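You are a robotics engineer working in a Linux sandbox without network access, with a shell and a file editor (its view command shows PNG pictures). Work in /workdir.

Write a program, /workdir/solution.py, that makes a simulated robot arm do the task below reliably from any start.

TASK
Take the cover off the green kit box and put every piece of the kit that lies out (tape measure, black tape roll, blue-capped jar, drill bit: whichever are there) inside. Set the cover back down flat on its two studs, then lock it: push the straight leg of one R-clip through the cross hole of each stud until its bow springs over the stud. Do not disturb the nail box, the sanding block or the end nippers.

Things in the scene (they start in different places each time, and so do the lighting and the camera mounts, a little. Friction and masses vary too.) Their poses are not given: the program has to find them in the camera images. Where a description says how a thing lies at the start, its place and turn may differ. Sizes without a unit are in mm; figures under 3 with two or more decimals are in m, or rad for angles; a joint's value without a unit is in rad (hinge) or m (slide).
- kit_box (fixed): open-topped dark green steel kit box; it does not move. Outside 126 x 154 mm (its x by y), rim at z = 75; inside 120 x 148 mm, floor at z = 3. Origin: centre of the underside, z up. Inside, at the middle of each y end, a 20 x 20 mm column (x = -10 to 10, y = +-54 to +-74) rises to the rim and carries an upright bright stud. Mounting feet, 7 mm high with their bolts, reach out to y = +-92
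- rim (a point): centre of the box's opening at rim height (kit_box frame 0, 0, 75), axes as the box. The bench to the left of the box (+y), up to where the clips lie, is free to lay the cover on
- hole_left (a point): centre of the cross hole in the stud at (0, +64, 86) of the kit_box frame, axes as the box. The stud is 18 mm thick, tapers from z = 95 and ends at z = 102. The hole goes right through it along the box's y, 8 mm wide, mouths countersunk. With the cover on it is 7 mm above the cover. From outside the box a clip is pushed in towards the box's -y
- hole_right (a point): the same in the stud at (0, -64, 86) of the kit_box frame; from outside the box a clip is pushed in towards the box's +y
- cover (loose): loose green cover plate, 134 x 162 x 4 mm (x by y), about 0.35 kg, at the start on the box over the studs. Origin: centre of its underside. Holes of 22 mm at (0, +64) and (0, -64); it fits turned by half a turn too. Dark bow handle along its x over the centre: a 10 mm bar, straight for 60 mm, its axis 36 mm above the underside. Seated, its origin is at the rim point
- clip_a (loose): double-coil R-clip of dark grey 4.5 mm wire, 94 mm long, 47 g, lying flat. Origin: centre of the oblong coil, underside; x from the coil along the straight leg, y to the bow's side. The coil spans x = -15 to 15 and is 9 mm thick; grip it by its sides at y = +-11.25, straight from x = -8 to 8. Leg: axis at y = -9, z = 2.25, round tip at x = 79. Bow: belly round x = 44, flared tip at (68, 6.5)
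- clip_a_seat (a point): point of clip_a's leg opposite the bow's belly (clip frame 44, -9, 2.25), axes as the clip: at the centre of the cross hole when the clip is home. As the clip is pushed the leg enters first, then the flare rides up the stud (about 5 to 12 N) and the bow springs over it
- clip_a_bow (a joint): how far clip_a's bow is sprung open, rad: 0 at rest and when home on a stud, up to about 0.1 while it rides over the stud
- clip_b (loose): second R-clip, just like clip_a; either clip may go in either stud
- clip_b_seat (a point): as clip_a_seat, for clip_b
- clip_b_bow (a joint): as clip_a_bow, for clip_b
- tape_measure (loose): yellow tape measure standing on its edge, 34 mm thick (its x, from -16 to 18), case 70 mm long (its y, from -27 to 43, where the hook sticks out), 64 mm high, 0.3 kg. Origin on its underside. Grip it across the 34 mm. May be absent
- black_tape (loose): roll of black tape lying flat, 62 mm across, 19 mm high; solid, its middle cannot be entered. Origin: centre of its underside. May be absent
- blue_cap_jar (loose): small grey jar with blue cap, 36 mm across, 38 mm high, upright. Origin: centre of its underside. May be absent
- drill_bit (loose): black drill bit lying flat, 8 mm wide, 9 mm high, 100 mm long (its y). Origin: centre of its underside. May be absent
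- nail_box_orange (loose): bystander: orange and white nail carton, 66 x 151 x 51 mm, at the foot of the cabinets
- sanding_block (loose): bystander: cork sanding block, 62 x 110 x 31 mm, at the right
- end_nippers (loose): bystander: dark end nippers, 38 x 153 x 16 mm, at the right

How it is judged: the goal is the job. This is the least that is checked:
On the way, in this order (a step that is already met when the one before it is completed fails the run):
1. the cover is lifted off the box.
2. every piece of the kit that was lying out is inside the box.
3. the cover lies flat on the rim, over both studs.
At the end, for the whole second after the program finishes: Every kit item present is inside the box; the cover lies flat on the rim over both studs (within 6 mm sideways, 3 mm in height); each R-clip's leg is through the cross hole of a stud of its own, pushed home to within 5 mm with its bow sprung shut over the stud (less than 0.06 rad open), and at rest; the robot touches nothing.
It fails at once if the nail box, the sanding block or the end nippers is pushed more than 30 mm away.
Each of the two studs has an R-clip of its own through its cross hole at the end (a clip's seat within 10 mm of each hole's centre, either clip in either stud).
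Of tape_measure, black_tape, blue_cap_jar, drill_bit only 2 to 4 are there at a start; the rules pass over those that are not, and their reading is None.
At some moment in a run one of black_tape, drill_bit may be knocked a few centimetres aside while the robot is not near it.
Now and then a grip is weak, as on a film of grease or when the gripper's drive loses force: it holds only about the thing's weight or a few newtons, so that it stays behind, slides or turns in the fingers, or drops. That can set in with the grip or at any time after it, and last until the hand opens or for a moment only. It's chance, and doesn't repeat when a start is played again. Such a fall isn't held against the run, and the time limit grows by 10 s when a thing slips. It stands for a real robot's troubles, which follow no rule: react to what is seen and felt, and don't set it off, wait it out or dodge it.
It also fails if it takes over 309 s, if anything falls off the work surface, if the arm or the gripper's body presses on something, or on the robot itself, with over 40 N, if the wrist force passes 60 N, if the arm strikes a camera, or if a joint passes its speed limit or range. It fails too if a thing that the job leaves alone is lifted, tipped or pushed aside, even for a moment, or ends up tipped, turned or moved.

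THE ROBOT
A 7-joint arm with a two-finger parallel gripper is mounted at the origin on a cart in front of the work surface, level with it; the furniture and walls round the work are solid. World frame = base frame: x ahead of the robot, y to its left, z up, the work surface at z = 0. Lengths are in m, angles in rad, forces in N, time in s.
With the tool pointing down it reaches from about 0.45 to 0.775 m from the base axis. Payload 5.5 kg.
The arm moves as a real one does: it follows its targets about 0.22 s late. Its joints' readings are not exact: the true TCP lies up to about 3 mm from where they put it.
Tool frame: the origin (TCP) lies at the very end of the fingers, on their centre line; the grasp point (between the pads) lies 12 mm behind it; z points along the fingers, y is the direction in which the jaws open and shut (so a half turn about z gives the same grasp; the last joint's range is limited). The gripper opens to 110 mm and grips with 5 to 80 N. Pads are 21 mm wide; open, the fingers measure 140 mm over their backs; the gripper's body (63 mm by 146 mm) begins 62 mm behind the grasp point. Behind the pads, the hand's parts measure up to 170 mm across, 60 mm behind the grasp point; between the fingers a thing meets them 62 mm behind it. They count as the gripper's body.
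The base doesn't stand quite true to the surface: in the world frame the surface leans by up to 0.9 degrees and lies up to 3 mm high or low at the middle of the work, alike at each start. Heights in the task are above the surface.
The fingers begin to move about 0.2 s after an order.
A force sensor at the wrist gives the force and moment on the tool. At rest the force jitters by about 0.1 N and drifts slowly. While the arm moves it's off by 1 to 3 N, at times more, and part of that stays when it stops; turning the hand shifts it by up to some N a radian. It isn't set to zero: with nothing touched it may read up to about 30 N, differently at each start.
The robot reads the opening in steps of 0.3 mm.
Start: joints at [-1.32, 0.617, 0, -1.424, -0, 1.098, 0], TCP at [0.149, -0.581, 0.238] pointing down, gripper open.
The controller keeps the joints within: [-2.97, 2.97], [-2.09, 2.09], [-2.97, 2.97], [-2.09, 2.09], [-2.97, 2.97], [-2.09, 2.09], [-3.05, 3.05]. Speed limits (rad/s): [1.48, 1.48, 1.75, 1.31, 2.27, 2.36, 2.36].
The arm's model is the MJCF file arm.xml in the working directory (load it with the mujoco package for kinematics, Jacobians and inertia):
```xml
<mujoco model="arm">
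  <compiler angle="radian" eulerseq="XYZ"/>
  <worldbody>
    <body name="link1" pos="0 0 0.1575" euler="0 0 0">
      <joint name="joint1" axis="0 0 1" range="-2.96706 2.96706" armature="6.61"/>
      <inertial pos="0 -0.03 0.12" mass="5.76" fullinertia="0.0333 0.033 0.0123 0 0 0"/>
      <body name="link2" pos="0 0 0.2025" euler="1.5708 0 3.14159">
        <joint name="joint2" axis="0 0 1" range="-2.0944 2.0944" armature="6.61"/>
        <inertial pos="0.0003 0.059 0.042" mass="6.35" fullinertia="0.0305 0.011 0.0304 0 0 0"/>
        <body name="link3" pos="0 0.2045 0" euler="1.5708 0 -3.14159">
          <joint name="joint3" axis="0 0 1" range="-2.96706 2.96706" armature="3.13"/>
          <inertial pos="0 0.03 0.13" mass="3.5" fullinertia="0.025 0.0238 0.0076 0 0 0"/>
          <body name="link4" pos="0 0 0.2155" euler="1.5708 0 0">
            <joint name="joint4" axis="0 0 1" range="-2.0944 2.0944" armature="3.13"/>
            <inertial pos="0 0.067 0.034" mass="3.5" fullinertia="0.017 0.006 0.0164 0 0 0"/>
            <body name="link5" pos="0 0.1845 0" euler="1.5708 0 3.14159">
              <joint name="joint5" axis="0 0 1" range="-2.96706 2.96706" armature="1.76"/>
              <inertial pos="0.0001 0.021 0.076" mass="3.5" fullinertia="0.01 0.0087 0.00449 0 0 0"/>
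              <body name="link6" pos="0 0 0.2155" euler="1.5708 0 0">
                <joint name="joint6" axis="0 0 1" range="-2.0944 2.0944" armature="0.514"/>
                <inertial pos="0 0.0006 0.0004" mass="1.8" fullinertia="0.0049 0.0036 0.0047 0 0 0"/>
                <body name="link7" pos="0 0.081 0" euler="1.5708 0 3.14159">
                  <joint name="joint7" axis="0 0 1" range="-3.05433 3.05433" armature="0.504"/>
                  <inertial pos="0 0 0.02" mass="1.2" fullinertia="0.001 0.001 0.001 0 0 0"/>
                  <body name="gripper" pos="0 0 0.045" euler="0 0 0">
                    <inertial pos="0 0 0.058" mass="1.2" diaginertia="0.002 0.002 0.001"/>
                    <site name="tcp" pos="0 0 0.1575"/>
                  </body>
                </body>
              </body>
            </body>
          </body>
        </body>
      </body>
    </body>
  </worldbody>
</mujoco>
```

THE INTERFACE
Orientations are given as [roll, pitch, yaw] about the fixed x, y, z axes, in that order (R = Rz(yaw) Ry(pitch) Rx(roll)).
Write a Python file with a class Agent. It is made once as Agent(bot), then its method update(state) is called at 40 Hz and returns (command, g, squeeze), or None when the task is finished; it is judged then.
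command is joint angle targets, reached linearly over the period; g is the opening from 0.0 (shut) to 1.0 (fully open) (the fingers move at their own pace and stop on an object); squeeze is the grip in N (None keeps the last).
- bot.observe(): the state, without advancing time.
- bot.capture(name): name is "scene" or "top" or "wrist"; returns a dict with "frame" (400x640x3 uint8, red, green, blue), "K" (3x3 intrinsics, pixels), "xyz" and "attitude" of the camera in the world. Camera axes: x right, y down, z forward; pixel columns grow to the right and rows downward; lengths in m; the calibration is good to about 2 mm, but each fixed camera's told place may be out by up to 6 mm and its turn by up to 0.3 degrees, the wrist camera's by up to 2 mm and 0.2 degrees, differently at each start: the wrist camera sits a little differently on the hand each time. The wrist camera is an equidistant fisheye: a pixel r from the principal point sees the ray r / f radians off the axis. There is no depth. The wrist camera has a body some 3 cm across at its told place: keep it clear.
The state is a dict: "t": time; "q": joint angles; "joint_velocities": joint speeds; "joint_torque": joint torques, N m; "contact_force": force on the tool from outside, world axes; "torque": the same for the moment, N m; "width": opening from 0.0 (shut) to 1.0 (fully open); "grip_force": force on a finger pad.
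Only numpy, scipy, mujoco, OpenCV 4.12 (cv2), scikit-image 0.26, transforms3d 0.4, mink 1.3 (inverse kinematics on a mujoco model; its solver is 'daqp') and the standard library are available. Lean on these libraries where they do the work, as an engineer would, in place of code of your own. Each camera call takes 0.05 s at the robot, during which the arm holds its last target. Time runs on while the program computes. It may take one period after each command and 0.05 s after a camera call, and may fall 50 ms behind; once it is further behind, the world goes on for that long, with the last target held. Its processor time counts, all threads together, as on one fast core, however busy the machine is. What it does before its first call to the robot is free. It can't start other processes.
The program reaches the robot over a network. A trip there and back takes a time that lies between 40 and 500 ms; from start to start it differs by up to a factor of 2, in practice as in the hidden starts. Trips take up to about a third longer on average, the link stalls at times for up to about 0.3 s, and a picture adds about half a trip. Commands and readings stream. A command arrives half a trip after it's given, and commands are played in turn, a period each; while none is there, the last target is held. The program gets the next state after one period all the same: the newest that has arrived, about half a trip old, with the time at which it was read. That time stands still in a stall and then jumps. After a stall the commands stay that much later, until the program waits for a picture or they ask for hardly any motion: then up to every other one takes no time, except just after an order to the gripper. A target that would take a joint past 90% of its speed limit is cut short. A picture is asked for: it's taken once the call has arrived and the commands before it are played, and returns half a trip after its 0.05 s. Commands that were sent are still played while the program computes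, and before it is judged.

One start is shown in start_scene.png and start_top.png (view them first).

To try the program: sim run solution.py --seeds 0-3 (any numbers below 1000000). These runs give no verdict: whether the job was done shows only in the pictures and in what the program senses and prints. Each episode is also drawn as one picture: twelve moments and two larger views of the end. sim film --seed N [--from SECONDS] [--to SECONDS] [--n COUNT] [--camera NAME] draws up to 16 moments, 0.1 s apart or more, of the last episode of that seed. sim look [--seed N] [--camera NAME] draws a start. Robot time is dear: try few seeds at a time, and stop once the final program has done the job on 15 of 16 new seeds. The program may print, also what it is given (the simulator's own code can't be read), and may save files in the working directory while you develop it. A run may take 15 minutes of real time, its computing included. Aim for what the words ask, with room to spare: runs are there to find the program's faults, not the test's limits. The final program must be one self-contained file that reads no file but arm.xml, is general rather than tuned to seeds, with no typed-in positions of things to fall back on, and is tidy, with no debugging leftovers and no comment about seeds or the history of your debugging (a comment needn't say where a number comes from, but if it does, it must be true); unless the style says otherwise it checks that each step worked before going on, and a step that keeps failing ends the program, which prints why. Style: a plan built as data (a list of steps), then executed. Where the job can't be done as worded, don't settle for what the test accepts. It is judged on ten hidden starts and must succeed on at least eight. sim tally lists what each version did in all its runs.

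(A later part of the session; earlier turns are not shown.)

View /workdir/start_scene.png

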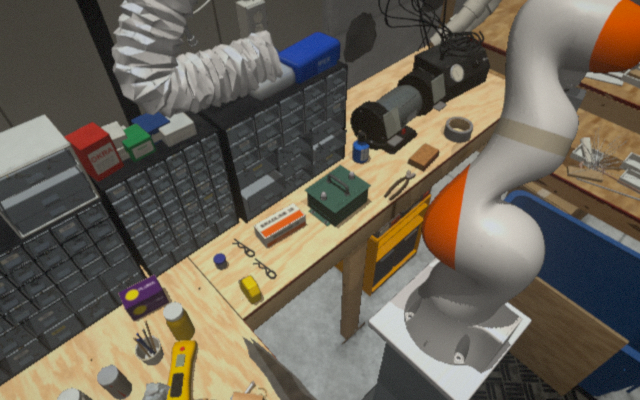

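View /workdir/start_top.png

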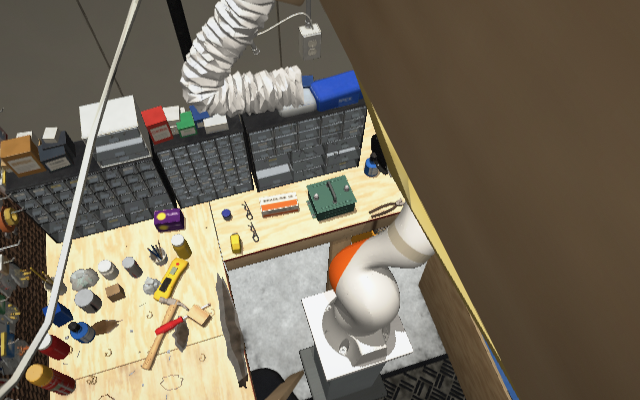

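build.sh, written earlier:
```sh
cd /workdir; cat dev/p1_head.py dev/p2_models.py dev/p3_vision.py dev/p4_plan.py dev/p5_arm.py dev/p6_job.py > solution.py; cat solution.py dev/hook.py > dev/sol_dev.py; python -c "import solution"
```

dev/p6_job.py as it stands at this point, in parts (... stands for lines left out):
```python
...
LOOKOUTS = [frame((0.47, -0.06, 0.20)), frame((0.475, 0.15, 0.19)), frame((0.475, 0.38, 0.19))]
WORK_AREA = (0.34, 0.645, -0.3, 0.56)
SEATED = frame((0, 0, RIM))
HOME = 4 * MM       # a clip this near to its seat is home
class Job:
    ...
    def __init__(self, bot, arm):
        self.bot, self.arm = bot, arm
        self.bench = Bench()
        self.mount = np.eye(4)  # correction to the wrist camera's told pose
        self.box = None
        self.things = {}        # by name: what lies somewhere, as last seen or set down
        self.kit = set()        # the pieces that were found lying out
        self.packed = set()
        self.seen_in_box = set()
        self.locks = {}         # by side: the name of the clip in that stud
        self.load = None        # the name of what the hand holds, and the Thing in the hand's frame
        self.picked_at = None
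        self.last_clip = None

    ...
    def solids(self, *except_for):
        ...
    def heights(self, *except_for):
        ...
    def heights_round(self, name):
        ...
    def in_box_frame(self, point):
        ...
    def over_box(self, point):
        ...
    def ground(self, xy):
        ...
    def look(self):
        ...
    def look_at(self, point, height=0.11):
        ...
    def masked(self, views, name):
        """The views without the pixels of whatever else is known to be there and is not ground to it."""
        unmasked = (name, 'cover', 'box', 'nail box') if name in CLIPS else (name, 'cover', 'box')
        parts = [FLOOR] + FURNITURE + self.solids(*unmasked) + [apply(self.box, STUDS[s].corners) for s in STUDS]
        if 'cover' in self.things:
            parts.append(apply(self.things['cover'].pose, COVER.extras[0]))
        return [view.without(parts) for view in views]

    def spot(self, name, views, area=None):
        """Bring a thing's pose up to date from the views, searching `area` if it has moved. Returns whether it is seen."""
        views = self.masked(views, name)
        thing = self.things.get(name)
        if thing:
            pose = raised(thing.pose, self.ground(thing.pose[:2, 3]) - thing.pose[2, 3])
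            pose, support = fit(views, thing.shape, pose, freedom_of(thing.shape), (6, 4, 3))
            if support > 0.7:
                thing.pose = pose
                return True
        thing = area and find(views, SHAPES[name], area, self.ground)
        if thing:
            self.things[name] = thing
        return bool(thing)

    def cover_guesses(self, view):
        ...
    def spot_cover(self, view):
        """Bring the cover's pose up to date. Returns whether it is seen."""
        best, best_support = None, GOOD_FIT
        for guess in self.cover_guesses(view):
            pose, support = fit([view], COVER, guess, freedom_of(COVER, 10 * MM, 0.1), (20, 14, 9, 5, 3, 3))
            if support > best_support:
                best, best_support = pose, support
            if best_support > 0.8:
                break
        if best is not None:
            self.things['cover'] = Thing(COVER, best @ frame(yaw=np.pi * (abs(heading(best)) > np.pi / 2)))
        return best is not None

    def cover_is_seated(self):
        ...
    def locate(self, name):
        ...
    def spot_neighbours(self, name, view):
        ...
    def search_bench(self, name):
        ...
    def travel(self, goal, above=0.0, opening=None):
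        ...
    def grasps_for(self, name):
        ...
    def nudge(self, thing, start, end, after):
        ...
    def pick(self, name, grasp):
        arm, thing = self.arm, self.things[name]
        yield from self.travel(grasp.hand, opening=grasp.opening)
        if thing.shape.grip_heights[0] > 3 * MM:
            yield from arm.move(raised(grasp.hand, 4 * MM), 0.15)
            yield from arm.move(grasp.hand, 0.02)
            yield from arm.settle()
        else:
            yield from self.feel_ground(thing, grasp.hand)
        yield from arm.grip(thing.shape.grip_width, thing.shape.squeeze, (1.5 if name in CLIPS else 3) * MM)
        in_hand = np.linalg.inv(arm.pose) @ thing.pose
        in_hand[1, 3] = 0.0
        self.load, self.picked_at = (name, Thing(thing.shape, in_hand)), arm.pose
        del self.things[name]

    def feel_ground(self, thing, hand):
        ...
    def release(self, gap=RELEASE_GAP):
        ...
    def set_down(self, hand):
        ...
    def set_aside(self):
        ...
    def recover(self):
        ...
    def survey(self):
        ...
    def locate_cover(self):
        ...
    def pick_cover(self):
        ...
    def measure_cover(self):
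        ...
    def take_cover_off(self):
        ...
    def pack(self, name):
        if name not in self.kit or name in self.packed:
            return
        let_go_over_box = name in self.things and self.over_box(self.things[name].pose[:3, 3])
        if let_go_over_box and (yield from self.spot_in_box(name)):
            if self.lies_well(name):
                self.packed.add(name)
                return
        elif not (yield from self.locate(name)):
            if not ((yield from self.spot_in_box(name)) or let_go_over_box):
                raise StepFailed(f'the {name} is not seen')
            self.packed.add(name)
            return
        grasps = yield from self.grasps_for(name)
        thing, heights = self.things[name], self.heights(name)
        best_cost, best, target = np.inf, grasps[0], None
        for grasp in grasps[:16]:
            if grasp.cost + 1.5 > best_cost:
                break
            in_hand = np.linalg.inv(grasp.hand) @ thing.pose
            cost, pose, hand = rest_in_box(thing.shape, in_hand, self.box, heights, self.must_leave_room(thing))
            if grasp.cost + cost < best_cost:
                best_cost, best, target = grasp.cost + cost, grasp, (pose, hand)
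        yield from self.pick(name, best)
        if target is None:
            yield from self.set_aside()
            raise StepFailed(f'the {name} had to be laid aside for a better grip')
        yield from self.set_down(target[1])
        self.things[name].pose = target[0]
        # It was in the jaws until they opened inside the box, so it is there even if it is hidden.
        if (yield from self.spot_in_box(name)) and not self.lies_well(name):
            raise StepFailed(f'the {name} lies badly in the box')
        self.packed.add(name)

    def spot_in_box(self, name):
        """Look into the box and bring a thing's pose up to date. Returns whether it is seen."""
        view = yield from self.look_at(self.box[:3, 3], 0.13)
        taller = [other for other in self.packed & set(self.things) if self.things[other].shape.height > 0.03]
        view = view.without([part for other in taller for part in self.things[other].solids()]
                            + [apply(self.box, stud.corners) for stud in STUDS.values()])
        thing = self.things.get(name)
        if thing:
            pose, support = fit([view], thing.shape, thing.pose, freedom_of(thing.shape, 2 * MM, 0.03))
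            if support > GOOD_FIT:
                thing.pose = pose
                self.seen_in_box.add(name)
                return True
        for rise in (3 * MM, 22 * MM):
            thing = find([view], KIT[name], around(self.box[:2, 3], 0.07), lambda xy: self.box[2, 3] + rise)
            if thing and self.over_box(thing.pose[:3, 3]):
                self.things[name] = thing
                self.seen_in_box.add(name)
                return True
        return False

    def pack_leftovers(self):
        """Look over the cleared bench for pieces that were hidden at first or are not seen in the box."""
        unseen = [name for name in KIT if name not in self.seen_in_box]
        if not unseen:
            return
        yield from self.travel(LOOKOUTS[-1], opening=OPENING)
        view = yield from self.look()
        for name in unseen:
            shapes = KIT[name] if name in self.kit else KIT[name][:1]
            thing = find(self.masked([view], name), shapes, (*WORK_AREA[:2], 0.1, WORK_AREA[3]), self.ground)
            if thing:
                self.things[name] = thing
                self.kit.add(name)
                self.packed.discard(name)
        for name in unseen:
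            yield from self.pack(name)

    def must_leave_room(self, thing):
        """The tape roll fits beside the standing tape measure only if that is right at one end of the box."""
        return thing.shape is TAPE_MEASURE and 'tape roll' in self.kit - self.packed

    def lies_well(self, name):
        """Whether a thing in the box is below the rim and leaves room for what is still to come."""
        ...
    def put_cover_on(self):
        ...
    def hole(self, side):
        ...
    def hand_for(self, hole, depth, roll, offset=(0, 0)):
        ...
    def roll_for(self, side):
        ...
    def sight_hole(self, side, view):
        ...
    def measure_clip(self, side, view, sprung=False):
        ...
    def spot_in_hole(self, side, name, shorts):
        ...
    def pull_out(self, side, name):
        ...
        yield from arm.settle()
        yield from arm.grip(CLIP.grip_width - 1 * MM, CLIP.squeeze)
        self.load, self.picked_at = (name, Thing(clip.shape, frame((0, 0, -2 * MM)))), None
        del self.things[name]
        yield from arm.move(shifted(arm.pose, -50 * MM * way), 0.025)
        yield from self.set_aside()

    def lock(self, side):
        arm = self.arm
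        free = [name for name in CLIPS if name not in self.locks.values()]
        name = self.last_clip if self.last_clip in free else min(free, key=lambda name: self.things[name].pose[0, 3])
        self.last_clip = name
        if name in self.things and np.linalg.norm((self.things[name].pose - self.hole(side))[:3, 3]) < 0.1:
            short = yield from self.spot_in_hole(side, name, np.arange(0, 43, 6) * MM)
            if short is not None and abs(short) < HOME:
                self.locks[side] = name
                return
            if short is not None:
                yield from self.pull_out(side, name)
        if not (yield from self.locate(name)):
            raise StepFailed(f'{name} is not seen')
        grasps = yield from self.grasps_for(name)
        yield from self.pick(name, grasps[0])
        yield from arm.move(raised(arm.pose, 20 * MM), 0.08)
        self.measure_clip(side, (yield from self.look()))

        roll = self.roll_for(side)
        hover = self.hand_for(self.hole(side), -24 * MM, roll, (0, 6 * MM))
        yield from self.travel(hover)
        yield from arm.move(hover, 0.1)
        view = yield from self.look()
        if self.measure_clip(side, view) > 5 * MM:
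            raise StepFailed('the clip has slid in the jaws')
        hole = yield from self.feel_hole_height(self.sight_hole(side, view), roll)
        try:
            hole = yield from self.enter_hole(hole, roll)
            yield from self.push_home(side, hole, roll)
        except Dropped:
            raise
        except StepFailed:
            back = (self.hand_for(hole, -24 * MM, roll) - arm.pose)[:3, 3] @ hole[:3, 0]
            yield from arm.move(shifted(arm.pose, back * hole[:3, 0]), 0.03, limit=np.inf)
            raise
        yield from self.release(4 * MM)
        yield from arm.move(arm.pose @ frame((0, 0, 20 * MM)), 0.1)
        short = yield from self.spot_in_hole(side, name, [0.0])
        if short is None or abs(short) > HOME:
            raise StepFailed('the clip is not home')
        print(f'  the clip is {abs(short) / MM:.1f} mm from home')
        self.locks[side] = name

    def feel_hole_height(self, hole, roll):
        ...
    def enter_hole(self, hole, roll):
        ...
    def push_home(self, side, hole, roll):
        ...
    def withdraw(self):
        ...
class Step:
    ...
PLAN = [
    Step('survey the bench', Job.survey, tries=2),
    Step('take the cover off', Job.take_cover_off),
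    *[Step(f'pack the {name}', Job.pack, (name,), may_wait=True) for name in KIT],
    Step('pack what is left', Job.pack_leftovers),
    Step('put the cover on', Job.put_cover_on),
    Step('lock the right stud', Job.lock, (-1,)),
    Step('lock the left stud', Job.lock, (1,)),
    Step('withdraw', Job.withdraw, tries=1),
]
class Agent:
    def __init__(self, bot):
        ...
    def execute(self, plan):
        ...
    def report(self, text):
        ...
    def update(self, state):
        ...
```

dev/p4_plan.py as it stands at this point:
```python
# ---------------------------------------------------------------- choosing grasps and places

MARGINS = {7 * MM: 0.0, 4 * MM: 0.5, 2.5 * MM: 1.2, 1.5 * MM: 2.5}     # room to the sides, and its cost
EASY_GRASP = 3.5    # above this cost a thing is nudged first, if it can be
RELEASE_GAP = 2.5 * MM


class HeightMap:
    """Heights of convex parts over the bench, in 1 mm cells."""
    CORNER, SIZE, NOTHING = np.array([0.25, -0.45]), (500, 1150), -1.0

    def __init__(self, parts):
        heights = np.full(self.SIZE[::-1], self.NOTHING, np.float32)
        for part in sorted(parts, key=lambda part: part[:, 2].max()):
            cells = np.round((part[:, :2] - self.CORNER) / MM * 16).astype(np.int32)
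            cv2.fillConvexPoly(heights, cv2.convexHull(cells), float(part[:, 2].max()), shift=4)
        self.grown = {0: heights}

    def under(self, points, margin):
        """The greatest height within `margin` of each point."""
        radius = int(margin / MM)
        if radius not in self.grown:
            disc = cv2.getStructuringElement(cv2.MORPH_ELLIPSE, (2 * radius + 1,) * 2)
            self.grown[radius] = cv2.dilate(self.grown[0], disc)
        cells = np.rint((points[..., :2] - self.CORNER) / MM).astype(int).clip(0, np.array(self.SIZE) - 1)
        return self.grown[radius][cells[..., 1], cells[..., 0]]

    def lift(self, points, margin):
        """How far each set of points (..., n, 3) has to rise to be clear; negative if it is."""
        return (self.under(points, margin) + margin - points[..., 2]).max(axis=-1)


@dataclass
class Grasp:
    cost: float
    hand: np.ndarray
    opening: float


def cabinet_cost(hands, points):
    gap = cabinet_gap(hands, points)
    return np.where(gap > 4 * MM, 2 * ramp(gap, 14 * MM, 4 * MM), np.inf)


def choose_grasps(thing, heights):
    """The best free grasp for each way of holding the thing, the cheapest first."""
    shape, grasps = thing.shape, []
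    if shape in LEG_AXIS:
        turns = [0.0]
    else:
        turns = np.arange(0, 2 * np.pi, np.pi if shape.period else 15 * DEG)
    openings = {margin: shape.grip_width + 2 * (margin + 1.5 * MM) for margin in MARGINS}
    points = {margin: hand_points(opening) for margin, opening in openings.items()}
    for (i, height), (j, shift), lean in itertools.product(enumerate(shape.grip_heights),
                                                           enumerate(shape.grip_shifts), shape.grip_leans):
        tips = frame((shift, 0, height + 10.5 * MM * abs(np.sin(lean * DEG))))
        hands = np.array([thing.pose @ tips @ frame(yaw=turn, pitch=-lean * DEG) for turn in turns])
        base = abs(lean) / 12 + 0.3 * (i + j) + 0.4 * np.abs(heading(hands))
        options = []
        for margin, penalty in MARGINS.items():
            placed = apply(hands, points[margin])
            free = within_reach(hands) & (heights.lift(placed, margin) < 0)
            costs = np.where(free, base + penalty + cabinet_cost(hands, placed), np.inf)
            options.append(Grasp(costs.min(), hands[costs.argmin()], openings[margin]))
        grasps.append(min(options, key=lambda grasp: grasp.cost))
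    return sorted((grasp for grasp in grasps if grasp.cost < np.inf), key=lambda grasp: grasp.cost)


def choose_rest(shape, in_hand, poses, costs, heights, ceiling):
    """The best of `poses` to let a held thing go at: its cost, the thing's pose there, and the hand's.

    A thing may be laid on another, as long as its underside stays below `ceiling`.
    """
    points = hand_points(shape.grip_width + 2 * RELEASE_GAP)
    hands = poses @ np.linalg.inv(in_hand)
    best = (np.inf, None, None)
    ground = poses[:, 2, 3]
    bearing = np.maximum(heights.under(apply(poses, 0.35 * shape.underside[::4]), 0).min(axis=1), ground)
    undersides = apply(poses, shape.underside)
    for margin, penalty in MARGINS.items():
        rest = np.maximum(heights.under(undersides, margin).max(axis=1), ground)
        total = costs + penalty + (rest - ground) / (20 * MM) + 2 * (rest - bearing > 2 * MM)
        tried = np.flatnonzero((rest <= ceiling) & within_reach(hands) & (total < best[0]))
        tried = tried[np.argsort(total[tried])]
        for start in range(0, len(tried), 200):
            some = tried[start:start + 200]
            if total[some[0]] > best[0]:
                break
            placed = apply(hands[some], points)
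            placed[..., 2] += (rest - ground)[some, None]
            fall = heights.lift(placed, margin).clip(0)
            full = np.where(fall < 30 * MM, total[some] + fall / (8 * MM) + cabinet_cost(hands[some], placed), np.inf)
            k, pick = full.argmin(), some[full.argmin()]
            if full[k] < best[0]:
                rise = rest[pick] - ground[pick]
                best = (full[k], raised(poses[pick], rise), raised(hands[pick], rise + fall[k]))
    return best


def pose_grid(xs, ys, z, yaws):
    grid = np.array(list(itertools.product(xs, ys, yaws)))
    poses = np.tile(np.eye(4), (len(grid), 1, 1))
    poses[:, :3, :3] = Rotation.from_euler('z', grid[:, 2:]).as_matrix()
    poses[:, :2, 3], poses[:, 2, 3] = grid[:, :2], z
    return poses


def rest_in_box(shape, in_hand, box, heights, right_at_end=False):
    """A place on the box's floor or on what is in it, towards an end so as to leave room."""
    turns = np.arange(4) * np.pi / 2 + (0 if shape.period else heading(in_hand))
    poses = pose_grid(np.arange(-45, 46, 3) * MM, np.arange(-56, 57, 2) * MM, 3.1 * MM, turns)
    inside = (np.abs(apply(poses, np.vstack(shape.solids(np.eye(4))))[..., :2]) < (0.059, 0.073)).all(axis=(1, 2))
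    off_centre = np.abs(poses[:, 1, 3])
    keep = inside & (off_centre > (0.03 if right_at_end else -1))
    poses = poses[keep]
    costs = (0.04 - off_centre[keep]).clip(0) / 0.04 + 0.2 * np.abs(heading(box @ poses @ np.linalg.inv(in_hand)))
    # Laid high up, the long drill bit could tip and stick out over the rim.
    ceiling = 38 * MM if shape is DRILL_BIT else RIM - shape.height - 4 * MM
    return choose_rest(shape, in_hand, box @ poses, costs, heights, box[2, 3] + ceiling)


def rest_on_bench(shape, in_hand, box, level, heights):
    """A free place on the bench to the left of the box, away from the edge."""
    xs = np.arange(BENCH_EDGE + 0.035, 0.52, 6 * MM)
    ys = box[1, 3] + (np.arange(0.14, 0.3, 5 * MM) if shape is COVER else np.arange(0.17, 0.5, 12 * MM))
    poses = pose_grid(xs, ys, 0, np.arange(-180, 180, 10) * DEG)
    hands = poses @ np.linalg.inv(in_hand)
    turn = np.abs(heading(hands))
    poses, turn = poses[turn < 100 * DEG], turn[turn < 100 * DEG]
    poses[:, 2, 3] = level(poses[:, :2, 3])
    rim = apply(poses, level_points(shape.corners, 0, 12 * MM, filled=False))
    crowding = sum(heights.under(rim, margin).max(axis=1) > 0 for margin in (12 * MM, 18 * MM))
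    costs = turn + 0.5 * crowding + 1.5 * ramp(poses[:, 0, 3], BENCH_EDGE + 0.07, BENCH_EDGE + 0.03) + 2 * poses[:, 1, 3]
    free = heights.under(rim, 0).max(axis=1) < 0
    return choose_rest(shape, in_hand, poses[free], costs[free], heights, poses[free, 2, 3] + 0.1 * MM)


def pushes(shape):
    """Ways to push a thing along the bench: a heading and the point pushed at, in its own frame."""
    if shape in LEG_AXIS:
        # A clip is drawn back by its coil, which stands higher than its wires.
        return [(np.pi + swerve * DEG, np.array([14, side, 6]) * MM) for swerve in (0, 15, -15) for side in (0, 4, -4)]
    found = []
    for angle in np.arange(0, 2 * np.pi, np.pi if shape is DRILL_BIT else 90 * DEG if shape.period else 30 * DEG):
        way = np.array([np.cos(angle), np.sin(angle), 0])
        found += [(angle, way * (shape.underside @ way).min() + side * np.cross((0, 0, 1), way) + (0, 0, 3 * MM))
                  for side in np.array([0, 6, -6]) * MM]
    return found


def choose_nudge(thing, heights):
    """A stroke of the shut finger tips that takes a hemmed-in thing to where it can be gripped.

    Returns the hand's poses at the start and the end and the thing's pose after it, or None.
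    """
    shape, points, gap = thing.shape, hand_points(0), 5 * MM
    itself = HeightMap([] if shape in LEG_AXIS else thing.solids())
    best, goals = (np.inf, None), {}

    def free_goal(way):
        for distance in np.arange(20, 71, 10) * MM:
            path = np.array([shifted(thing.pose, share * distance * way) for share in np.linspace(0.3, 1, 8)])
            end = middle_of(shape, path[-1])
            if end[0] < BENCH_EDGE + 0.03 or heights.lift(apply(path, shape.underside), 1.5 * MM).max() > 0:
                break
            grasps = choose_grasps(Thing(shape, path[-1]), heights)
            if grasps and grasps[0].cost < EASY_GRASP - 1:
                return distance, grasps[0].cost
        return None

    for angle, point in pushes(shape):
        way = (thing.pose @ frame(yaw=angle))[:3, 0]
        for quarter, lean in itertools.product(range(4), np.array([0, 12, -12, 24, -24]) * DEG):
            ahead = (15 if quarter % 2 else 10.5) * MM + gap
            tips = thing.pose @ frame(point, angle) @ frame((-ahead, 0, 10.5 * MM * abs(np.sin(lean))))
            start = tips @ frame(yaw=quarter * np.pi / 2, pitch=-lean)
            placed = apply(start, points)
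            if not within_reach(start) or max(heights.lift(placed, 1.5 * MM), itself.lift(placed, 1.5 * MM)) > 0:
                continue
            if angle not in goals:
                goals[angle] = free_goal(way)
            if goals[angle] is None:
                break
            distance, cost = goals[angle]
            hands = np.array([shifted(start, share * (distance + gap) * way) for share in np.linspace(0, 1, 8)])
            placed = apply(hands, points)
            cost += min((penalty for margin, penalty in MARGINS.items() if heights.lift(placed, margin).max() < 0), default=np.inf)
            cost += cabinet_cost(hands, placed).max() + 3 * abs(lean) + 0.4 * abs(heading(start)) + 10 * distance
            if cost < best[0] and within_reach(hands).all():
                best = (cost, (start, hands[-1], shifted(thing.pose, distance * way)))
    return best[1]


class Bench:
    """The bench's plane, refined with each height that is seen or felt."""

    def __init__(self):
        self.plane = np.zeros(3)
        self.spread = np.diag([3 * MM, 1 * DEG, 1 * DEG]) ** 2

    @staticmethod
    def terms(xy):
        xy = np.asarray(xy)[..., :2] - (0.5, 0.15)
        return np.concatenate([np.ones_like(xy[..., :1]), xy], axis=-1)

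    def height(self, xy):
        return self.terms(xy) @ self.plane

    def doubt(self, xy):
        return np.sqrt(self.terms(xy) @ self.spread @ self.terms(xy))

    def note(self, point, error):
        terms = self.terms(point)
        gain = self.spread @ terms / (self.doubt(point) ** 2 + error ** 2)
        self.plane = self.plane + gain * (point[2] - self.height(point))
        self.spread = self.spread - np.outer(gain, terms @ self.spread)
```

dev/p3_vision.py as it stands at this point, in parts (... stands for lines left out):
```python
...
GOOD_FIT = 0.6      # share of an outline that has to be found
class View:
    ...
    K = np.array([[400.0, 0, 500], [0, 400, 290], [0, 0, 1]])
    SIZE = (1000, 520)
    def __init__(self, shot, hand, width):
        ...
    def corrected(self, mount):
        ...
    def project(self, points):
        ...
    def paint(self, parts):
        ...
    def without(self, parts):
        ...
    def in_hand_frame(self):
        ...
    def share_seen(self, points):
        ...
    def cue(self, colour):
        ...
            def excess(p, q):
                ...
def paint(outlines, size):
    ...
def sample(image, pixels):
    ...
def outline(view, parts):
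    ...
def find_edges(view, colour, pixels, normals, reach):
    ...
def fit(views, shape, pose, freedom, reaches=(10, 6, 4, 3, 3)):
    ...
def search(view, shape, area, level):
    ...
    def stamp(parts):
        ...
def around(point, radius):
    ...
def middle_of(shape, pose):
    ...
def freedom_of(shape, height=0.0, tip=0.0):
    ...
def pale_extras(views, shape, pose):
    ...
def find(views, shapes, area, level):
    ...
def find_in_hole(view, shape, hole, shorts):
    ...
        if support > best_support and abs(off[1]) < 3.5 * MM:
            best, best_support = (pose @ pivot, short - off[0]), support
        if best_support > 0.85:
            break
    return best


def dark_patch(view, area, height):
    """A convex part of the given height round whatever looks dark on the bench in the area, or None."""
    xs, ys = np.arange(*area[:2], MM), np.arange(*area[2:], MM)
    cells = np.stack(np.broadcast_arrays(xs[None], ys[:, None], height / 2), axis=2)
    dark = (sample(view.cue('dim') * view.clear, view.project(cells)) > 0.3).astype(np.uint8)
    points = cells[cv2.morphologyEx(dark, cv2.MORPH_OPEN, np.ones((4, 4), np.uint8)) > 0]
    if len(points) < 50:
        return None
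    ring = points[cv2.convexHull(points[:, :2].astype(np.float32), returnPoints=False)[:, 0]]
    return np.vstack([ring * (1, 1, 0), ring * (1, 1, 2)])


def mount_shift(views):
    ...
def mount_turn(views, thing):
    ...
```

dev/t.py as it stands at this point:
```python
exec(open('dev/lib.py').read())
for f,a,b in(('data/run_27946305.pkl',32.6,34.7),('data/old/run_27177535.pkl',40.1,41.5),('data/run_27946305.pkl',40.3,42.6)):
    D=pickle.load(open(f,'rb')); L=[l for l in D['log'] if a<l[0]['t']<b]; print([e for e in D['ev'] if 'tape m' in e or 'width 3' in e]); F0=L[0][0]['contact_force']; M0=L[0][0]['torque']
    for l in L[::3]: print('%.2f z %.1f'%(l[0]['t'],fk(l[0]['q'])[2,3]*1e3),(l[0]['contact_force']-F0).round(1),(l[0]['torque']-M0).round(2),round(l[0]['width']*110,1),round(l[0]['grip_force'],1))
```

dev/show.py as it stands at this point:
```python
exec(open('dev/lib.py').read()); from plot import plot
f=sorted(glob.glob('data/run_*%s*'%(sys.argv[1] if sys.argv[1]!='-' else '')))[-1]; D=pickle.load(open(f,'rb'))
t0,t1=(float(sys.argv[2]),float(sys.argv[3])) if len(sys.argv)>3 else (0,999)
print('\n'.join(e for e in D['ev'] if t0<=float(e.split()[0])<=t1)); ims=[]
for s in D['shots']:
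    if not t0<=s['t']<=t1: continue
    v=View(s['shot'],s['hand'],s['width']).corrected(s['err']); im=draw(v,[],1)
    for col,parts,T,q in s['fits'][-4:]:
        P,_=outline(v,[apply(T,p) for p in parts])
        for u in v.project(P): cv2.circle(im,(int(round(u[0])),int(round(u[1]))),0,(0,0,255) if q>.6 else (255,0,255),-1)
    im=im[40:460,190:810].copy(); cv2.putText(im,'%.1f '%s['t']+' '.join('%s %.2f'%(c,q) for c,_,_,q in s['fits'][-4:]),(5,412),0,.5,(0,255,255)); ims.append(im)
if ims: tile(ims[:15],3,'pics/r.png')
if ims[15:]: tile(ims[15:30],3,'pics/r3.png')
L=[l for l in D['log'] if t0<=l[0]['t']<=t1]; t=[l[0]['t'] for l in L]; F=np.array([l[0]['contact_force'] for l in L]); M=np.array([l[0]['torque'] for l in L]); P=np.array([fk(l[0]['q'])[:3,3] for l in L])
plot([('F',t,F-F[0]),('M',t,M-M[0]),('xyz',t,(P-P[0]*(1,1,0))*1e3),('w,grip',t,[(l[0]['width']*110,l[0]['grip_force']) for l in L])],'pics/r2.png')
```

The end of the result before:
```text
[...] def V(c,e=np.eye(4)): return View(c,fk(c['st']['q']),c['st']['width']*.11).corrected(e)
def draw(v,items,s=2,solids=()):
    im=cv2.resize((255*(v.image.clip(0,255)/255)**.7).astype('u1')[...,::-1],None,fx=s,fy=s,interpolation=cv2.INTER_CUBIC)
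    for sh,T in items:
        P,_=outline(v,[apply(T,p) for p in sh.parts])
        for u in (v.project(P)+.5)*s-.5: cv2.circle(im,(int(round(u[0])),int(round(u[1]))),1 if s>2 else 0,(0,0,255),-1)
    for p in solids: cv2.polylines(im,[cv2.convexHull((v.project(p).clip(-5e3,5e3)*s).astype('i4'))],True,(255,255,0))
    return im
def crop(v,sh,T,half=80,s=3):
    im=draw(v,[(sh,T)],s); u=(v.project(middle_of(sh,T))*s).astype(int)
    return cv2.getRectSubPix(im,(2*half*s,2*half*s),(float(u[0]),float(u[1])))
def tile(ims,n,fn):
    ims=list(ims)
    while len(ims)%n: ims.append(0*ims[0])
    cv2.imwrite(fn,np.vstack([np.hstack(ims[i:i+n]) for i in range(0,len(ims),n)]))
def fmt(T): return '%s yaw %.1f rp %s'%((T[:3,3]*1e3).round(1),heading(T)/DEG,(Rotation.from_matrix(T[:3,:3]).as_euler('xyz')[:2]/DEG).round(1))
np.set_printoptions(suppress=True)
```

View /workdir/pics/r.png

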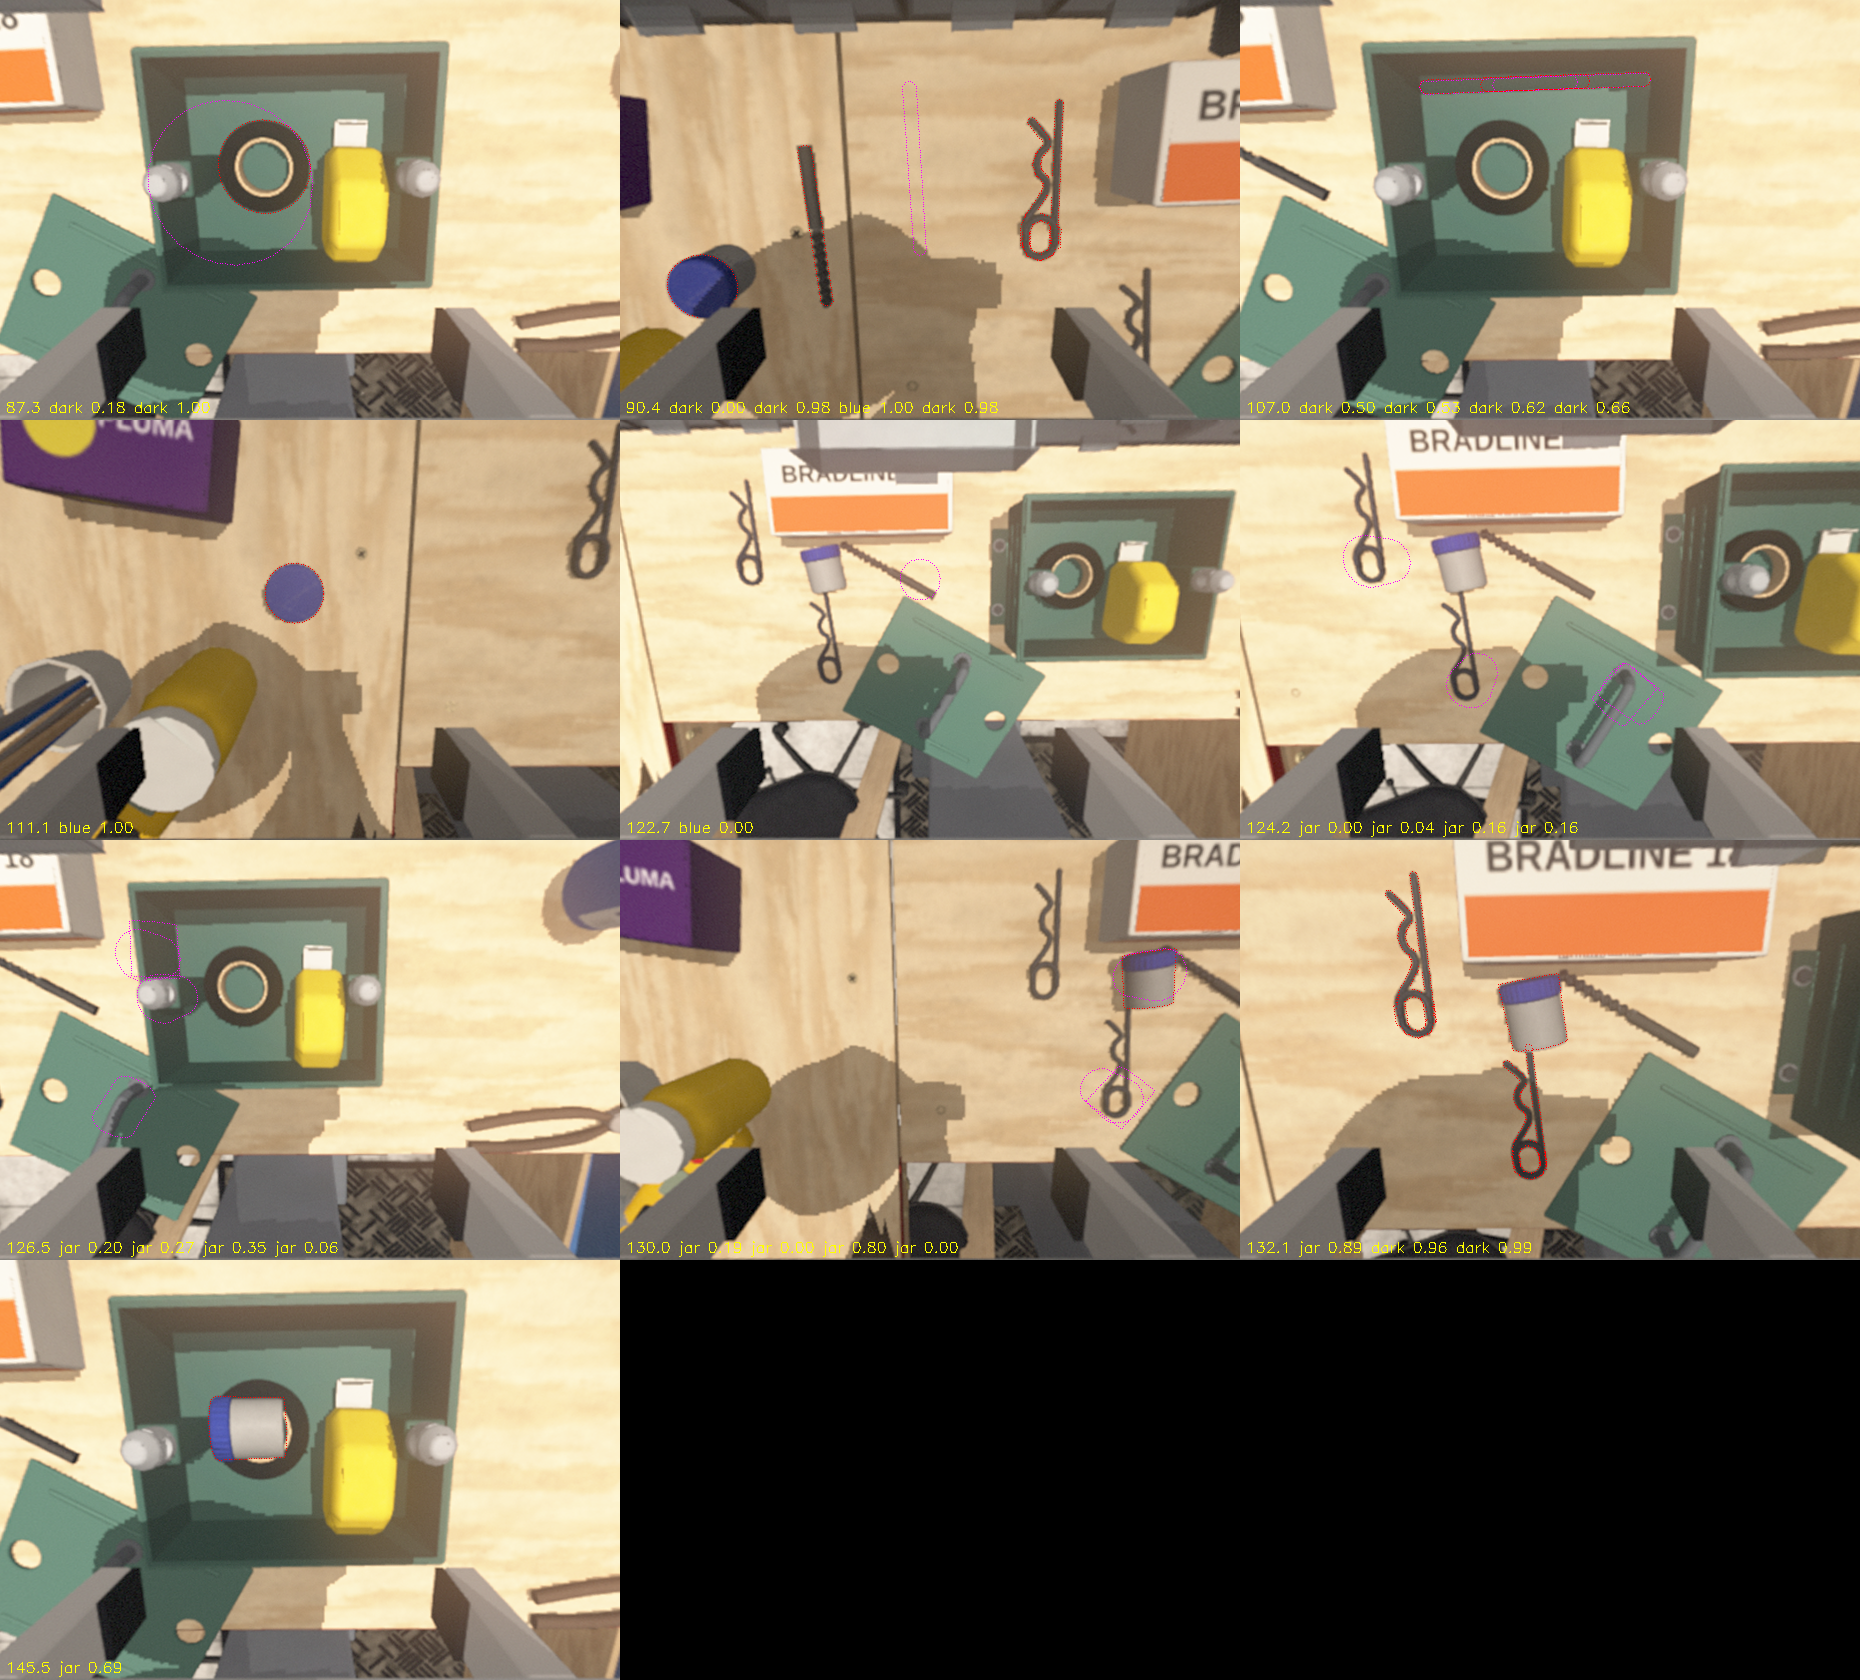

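```bash
cd /workdir && python - <<'E'
import re
def sub(f,a,b,n=1):
    s=open('dev/'+f).read(); assert s.count(a)>=1,(f,a); 
    if n==1: assert s.count(a)==1,(f,a,s.count(a))
    open('dev/'+f,'w').write(s.replace(a,b))
J='p6_job.py'
sub(J,"        self.seen_in_box = set()\n","")
sub(J,"                thing.pose = pose\n                self.seen_in_box.add(name)\n","                thing.pose = pose\n")
sub(J,"                self.seen_in_box.add(name)\n","")
sub(J,"else (name, 'cover', 'box')\n","else (name, 'cover')\n")
s=open('dev/'+J).read()
a=s.index("        let_go_over_box = name in"); b=s.index("        grasps = yield from self.grasps_for(name)\n        thing, heights = self.things[name], self.heights(name)")
s=s[:a]+'''        last = self.things.get(name)
        over_box = last is not None and self.over_box(last.pose[:3, 3])
        inside = over_box and self.in_box_frame(middle_of(last.shape, last.pose))[2] < RIM - 10 * MM
        # What fell from higher up may have bounced out, so the bench is searched before the box.
        if inside or not (yield from self.locate(name)):
            seen = yield from self.spot_in_box(name)
            if not seen and not over_box:
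                raise StepFailed(f'the {name} is not seen')
            if not seen or self.lies_well(name):
                print(f"  the {name} has fallen into the box{'' if seen else ', but is hidden there'}")
                self.packed.add(name)
                return
'''+s[b:]
a=s.index("    def pack_leftovers"); b=s.index("    def must_leave_room")
s=s[:a]+'''    def pack_leftovers(self):
        """Look over the cleared bench for pieces that were hidden at first."""
        missing = [name for name in KIT if name not in self.kit]
        if missing:
            yield from self.travel(LOOKOUTS[-1], opening=OPENING)
            view = yield from self.look()
        for name in missing:
            thing = find(self.masked([view], name), KIT[name][:1], (*WORK_AREA[:2], 0.1, WORK_AREA[3]), self.ground)
            if thing:
                close = yield from self.look_at(thing.pose[:3, 3])
                if self.spot(name, [close], around(thing.pose[:2, 3], 0.02)):
                    self.kit.add(name)
        for name in KIT:
            yield from self.pack(name)

'''+s[b:]
open('dev/'+J,'w').write(s)
# grasp width
sub('p4_plan.py',"    opening: float\n","    opening: float\n    width: float\n")
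sub('p4_plan.py',"openings[margin]))","openings[margin], shape.grip_width))")
sub(J,"arm.grip(thing.shape.grip_width, thing.shape.squeeze,","arm.grip(grasp.width, thing.shape.squeeze,")
sub(J,"""        in_hand = np.linalg.inv(arm.pose) @ thing.pose
        in_hand[1, 3] = 0.0
        self.load, self.picked_at = (name, Thing(thing.shape, in_hand)), arm.pose
""","""        self.load, self.picked_at = (name, Thing(thing.shape, np.linalg.inv(arm.pose) @ thing.pose)), arm.pose
""")
sub('p4_plan.py',"def choose_rest(",'''def choose_wire_grasps(clip, heights):
    """Grasps across a clip's leg and the belly of its bow, good only for moving it."""
    belly = frame((LEG_SEAT[0], np.sign(LEG_AXIS[clip.shape][1]) * 3 * MM, 0))
    shape = clip.shape.turned(np.linalg.inv(belly), grip_width=16.5 * MM, grip_shifts=(0, -6 * MM, 6 * MM),
                              grip_leans=DRILL_BIT.grip_leans)
    return choose_grasps(Thing(shape, clip.pose @ belly), heights)


def choose_rest(''')
sub('p4_plan.py',"""    poses, turn = poses[turn < 100 * DEG], turn[turn < 100 * DEG]
""","""    poses, turn = poses[turn < 100 * DEG], turn[turn < 100 * DEG]
    if shape in LEG_AXIS:
        turn = np.abs(heading(poses))       # that of the hand when it comes back for the coil
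""")
sub(J,"""        grasps = yield from self.grasps_for(name)
        yield from self.pick(name, grasps[0])
        yield from arm.move(raised(arm.pose, 20 * MM), 0.08)
""","""        yield from self.pick_clip(name)
""")
sub(J,"    def lock(self, side):",'''    def pick_clip(self, name):
        """Lift a clip by its coil; if that is out of reach, first move the clip by its wires."""
        try:
            grasps = yield from self.grasps_for(name)
        except Blocked:
            grasps = choose_wire_grasps(self.things[name], self.heights_round(name))
            if not grasps:
                raise
            yield from self.pick(name, grasps[0])
            yield from self.set_aside()
            raise StepFailed(f'{name} had to be laid aside for a better grip') from None
        yield from self.pick(name, grasps[0])
        yield from self.arm.move(raised(self.arm.pose, 20 * MM), 0.08)

    def lock(self, side):''')
sub(J,"            if support > best_support:\n                best, best_support = pose, support\n            if best_support > 0.8:","            if support > best_support and handle_shows(view, pose):\n                best, best_support = pose, support\n            if best_support > 0.8:")
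sub('p3_vision.py',"def dark_patch(",'''def handle_shows(view, pose):
    """Whether a cover at this pose has its dark bar where the view shows one, as the open box has not."""
    pixels = view.project(apply(pose, np.linspace((-30, 0, 36), (30, 0, 36), 21) * MM))[:, None]
    seen = sample(view.clear.astype(np.float32), pixels) > 0.99
    return seen.sum() > 4 and sample(view.cue('green'), pixels)[seen].mean() < 0.5


def dark_patch(''')
E
sh dev/build.sh; cat > dev/t_handle.py <<'E'
exec(open('dev/lib.py').read())
for f in sorted(glob.glob('data/run_*')):
    D=pickle.load(open(f,'rb')); out=[]
    for s in D['shots']:
        fs=[x for x in s['fits'] if x[0]=='green' and x[3]>.6]
        if not fs: continue
        v=View(s['shot'],s['hand'],s['width']).corrected(s['err'] if s['t']>5 else D['shots'][-1]['err']); T=max(fs,key=lambda x:x[3])[2]
        px=v.project(apply(T,np.linspace((-30,0,36),(30,0,36),21)*MM))[:,None]; seen=sample(v.clear.astype('f4'),px)>.99
        out.append('%.0fs n%d g%.2f'%(s['t'],seen.sum(),sample(v.cue('green'),px)[seen].mean() if seen.any() else -1))
    print(f,out)
D=pickle.load(open('data/run_31968805.pkl','rb'))
E
python dev/t_handle.py
```

```text
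data/run_31964527.pkl ['8s n0 g-1.00', '14s n21 g0.00', '19s n11 g0.00', '29s n21 g1.00', '30s n21 g1.00', '37s n21 g1.00', '44s n21 g1.00', '50s n21 g1.00']
data/run_31966748.pkl ['8s n0 g-1.00']
data/run_31968805.pkl ['8s n0 g-1.00']
data/run_31971600.pkl ['8s n0 g-1.00', '14s n21 g0.00', '19s n4 g0.00', '27s n21 g0.00']
```

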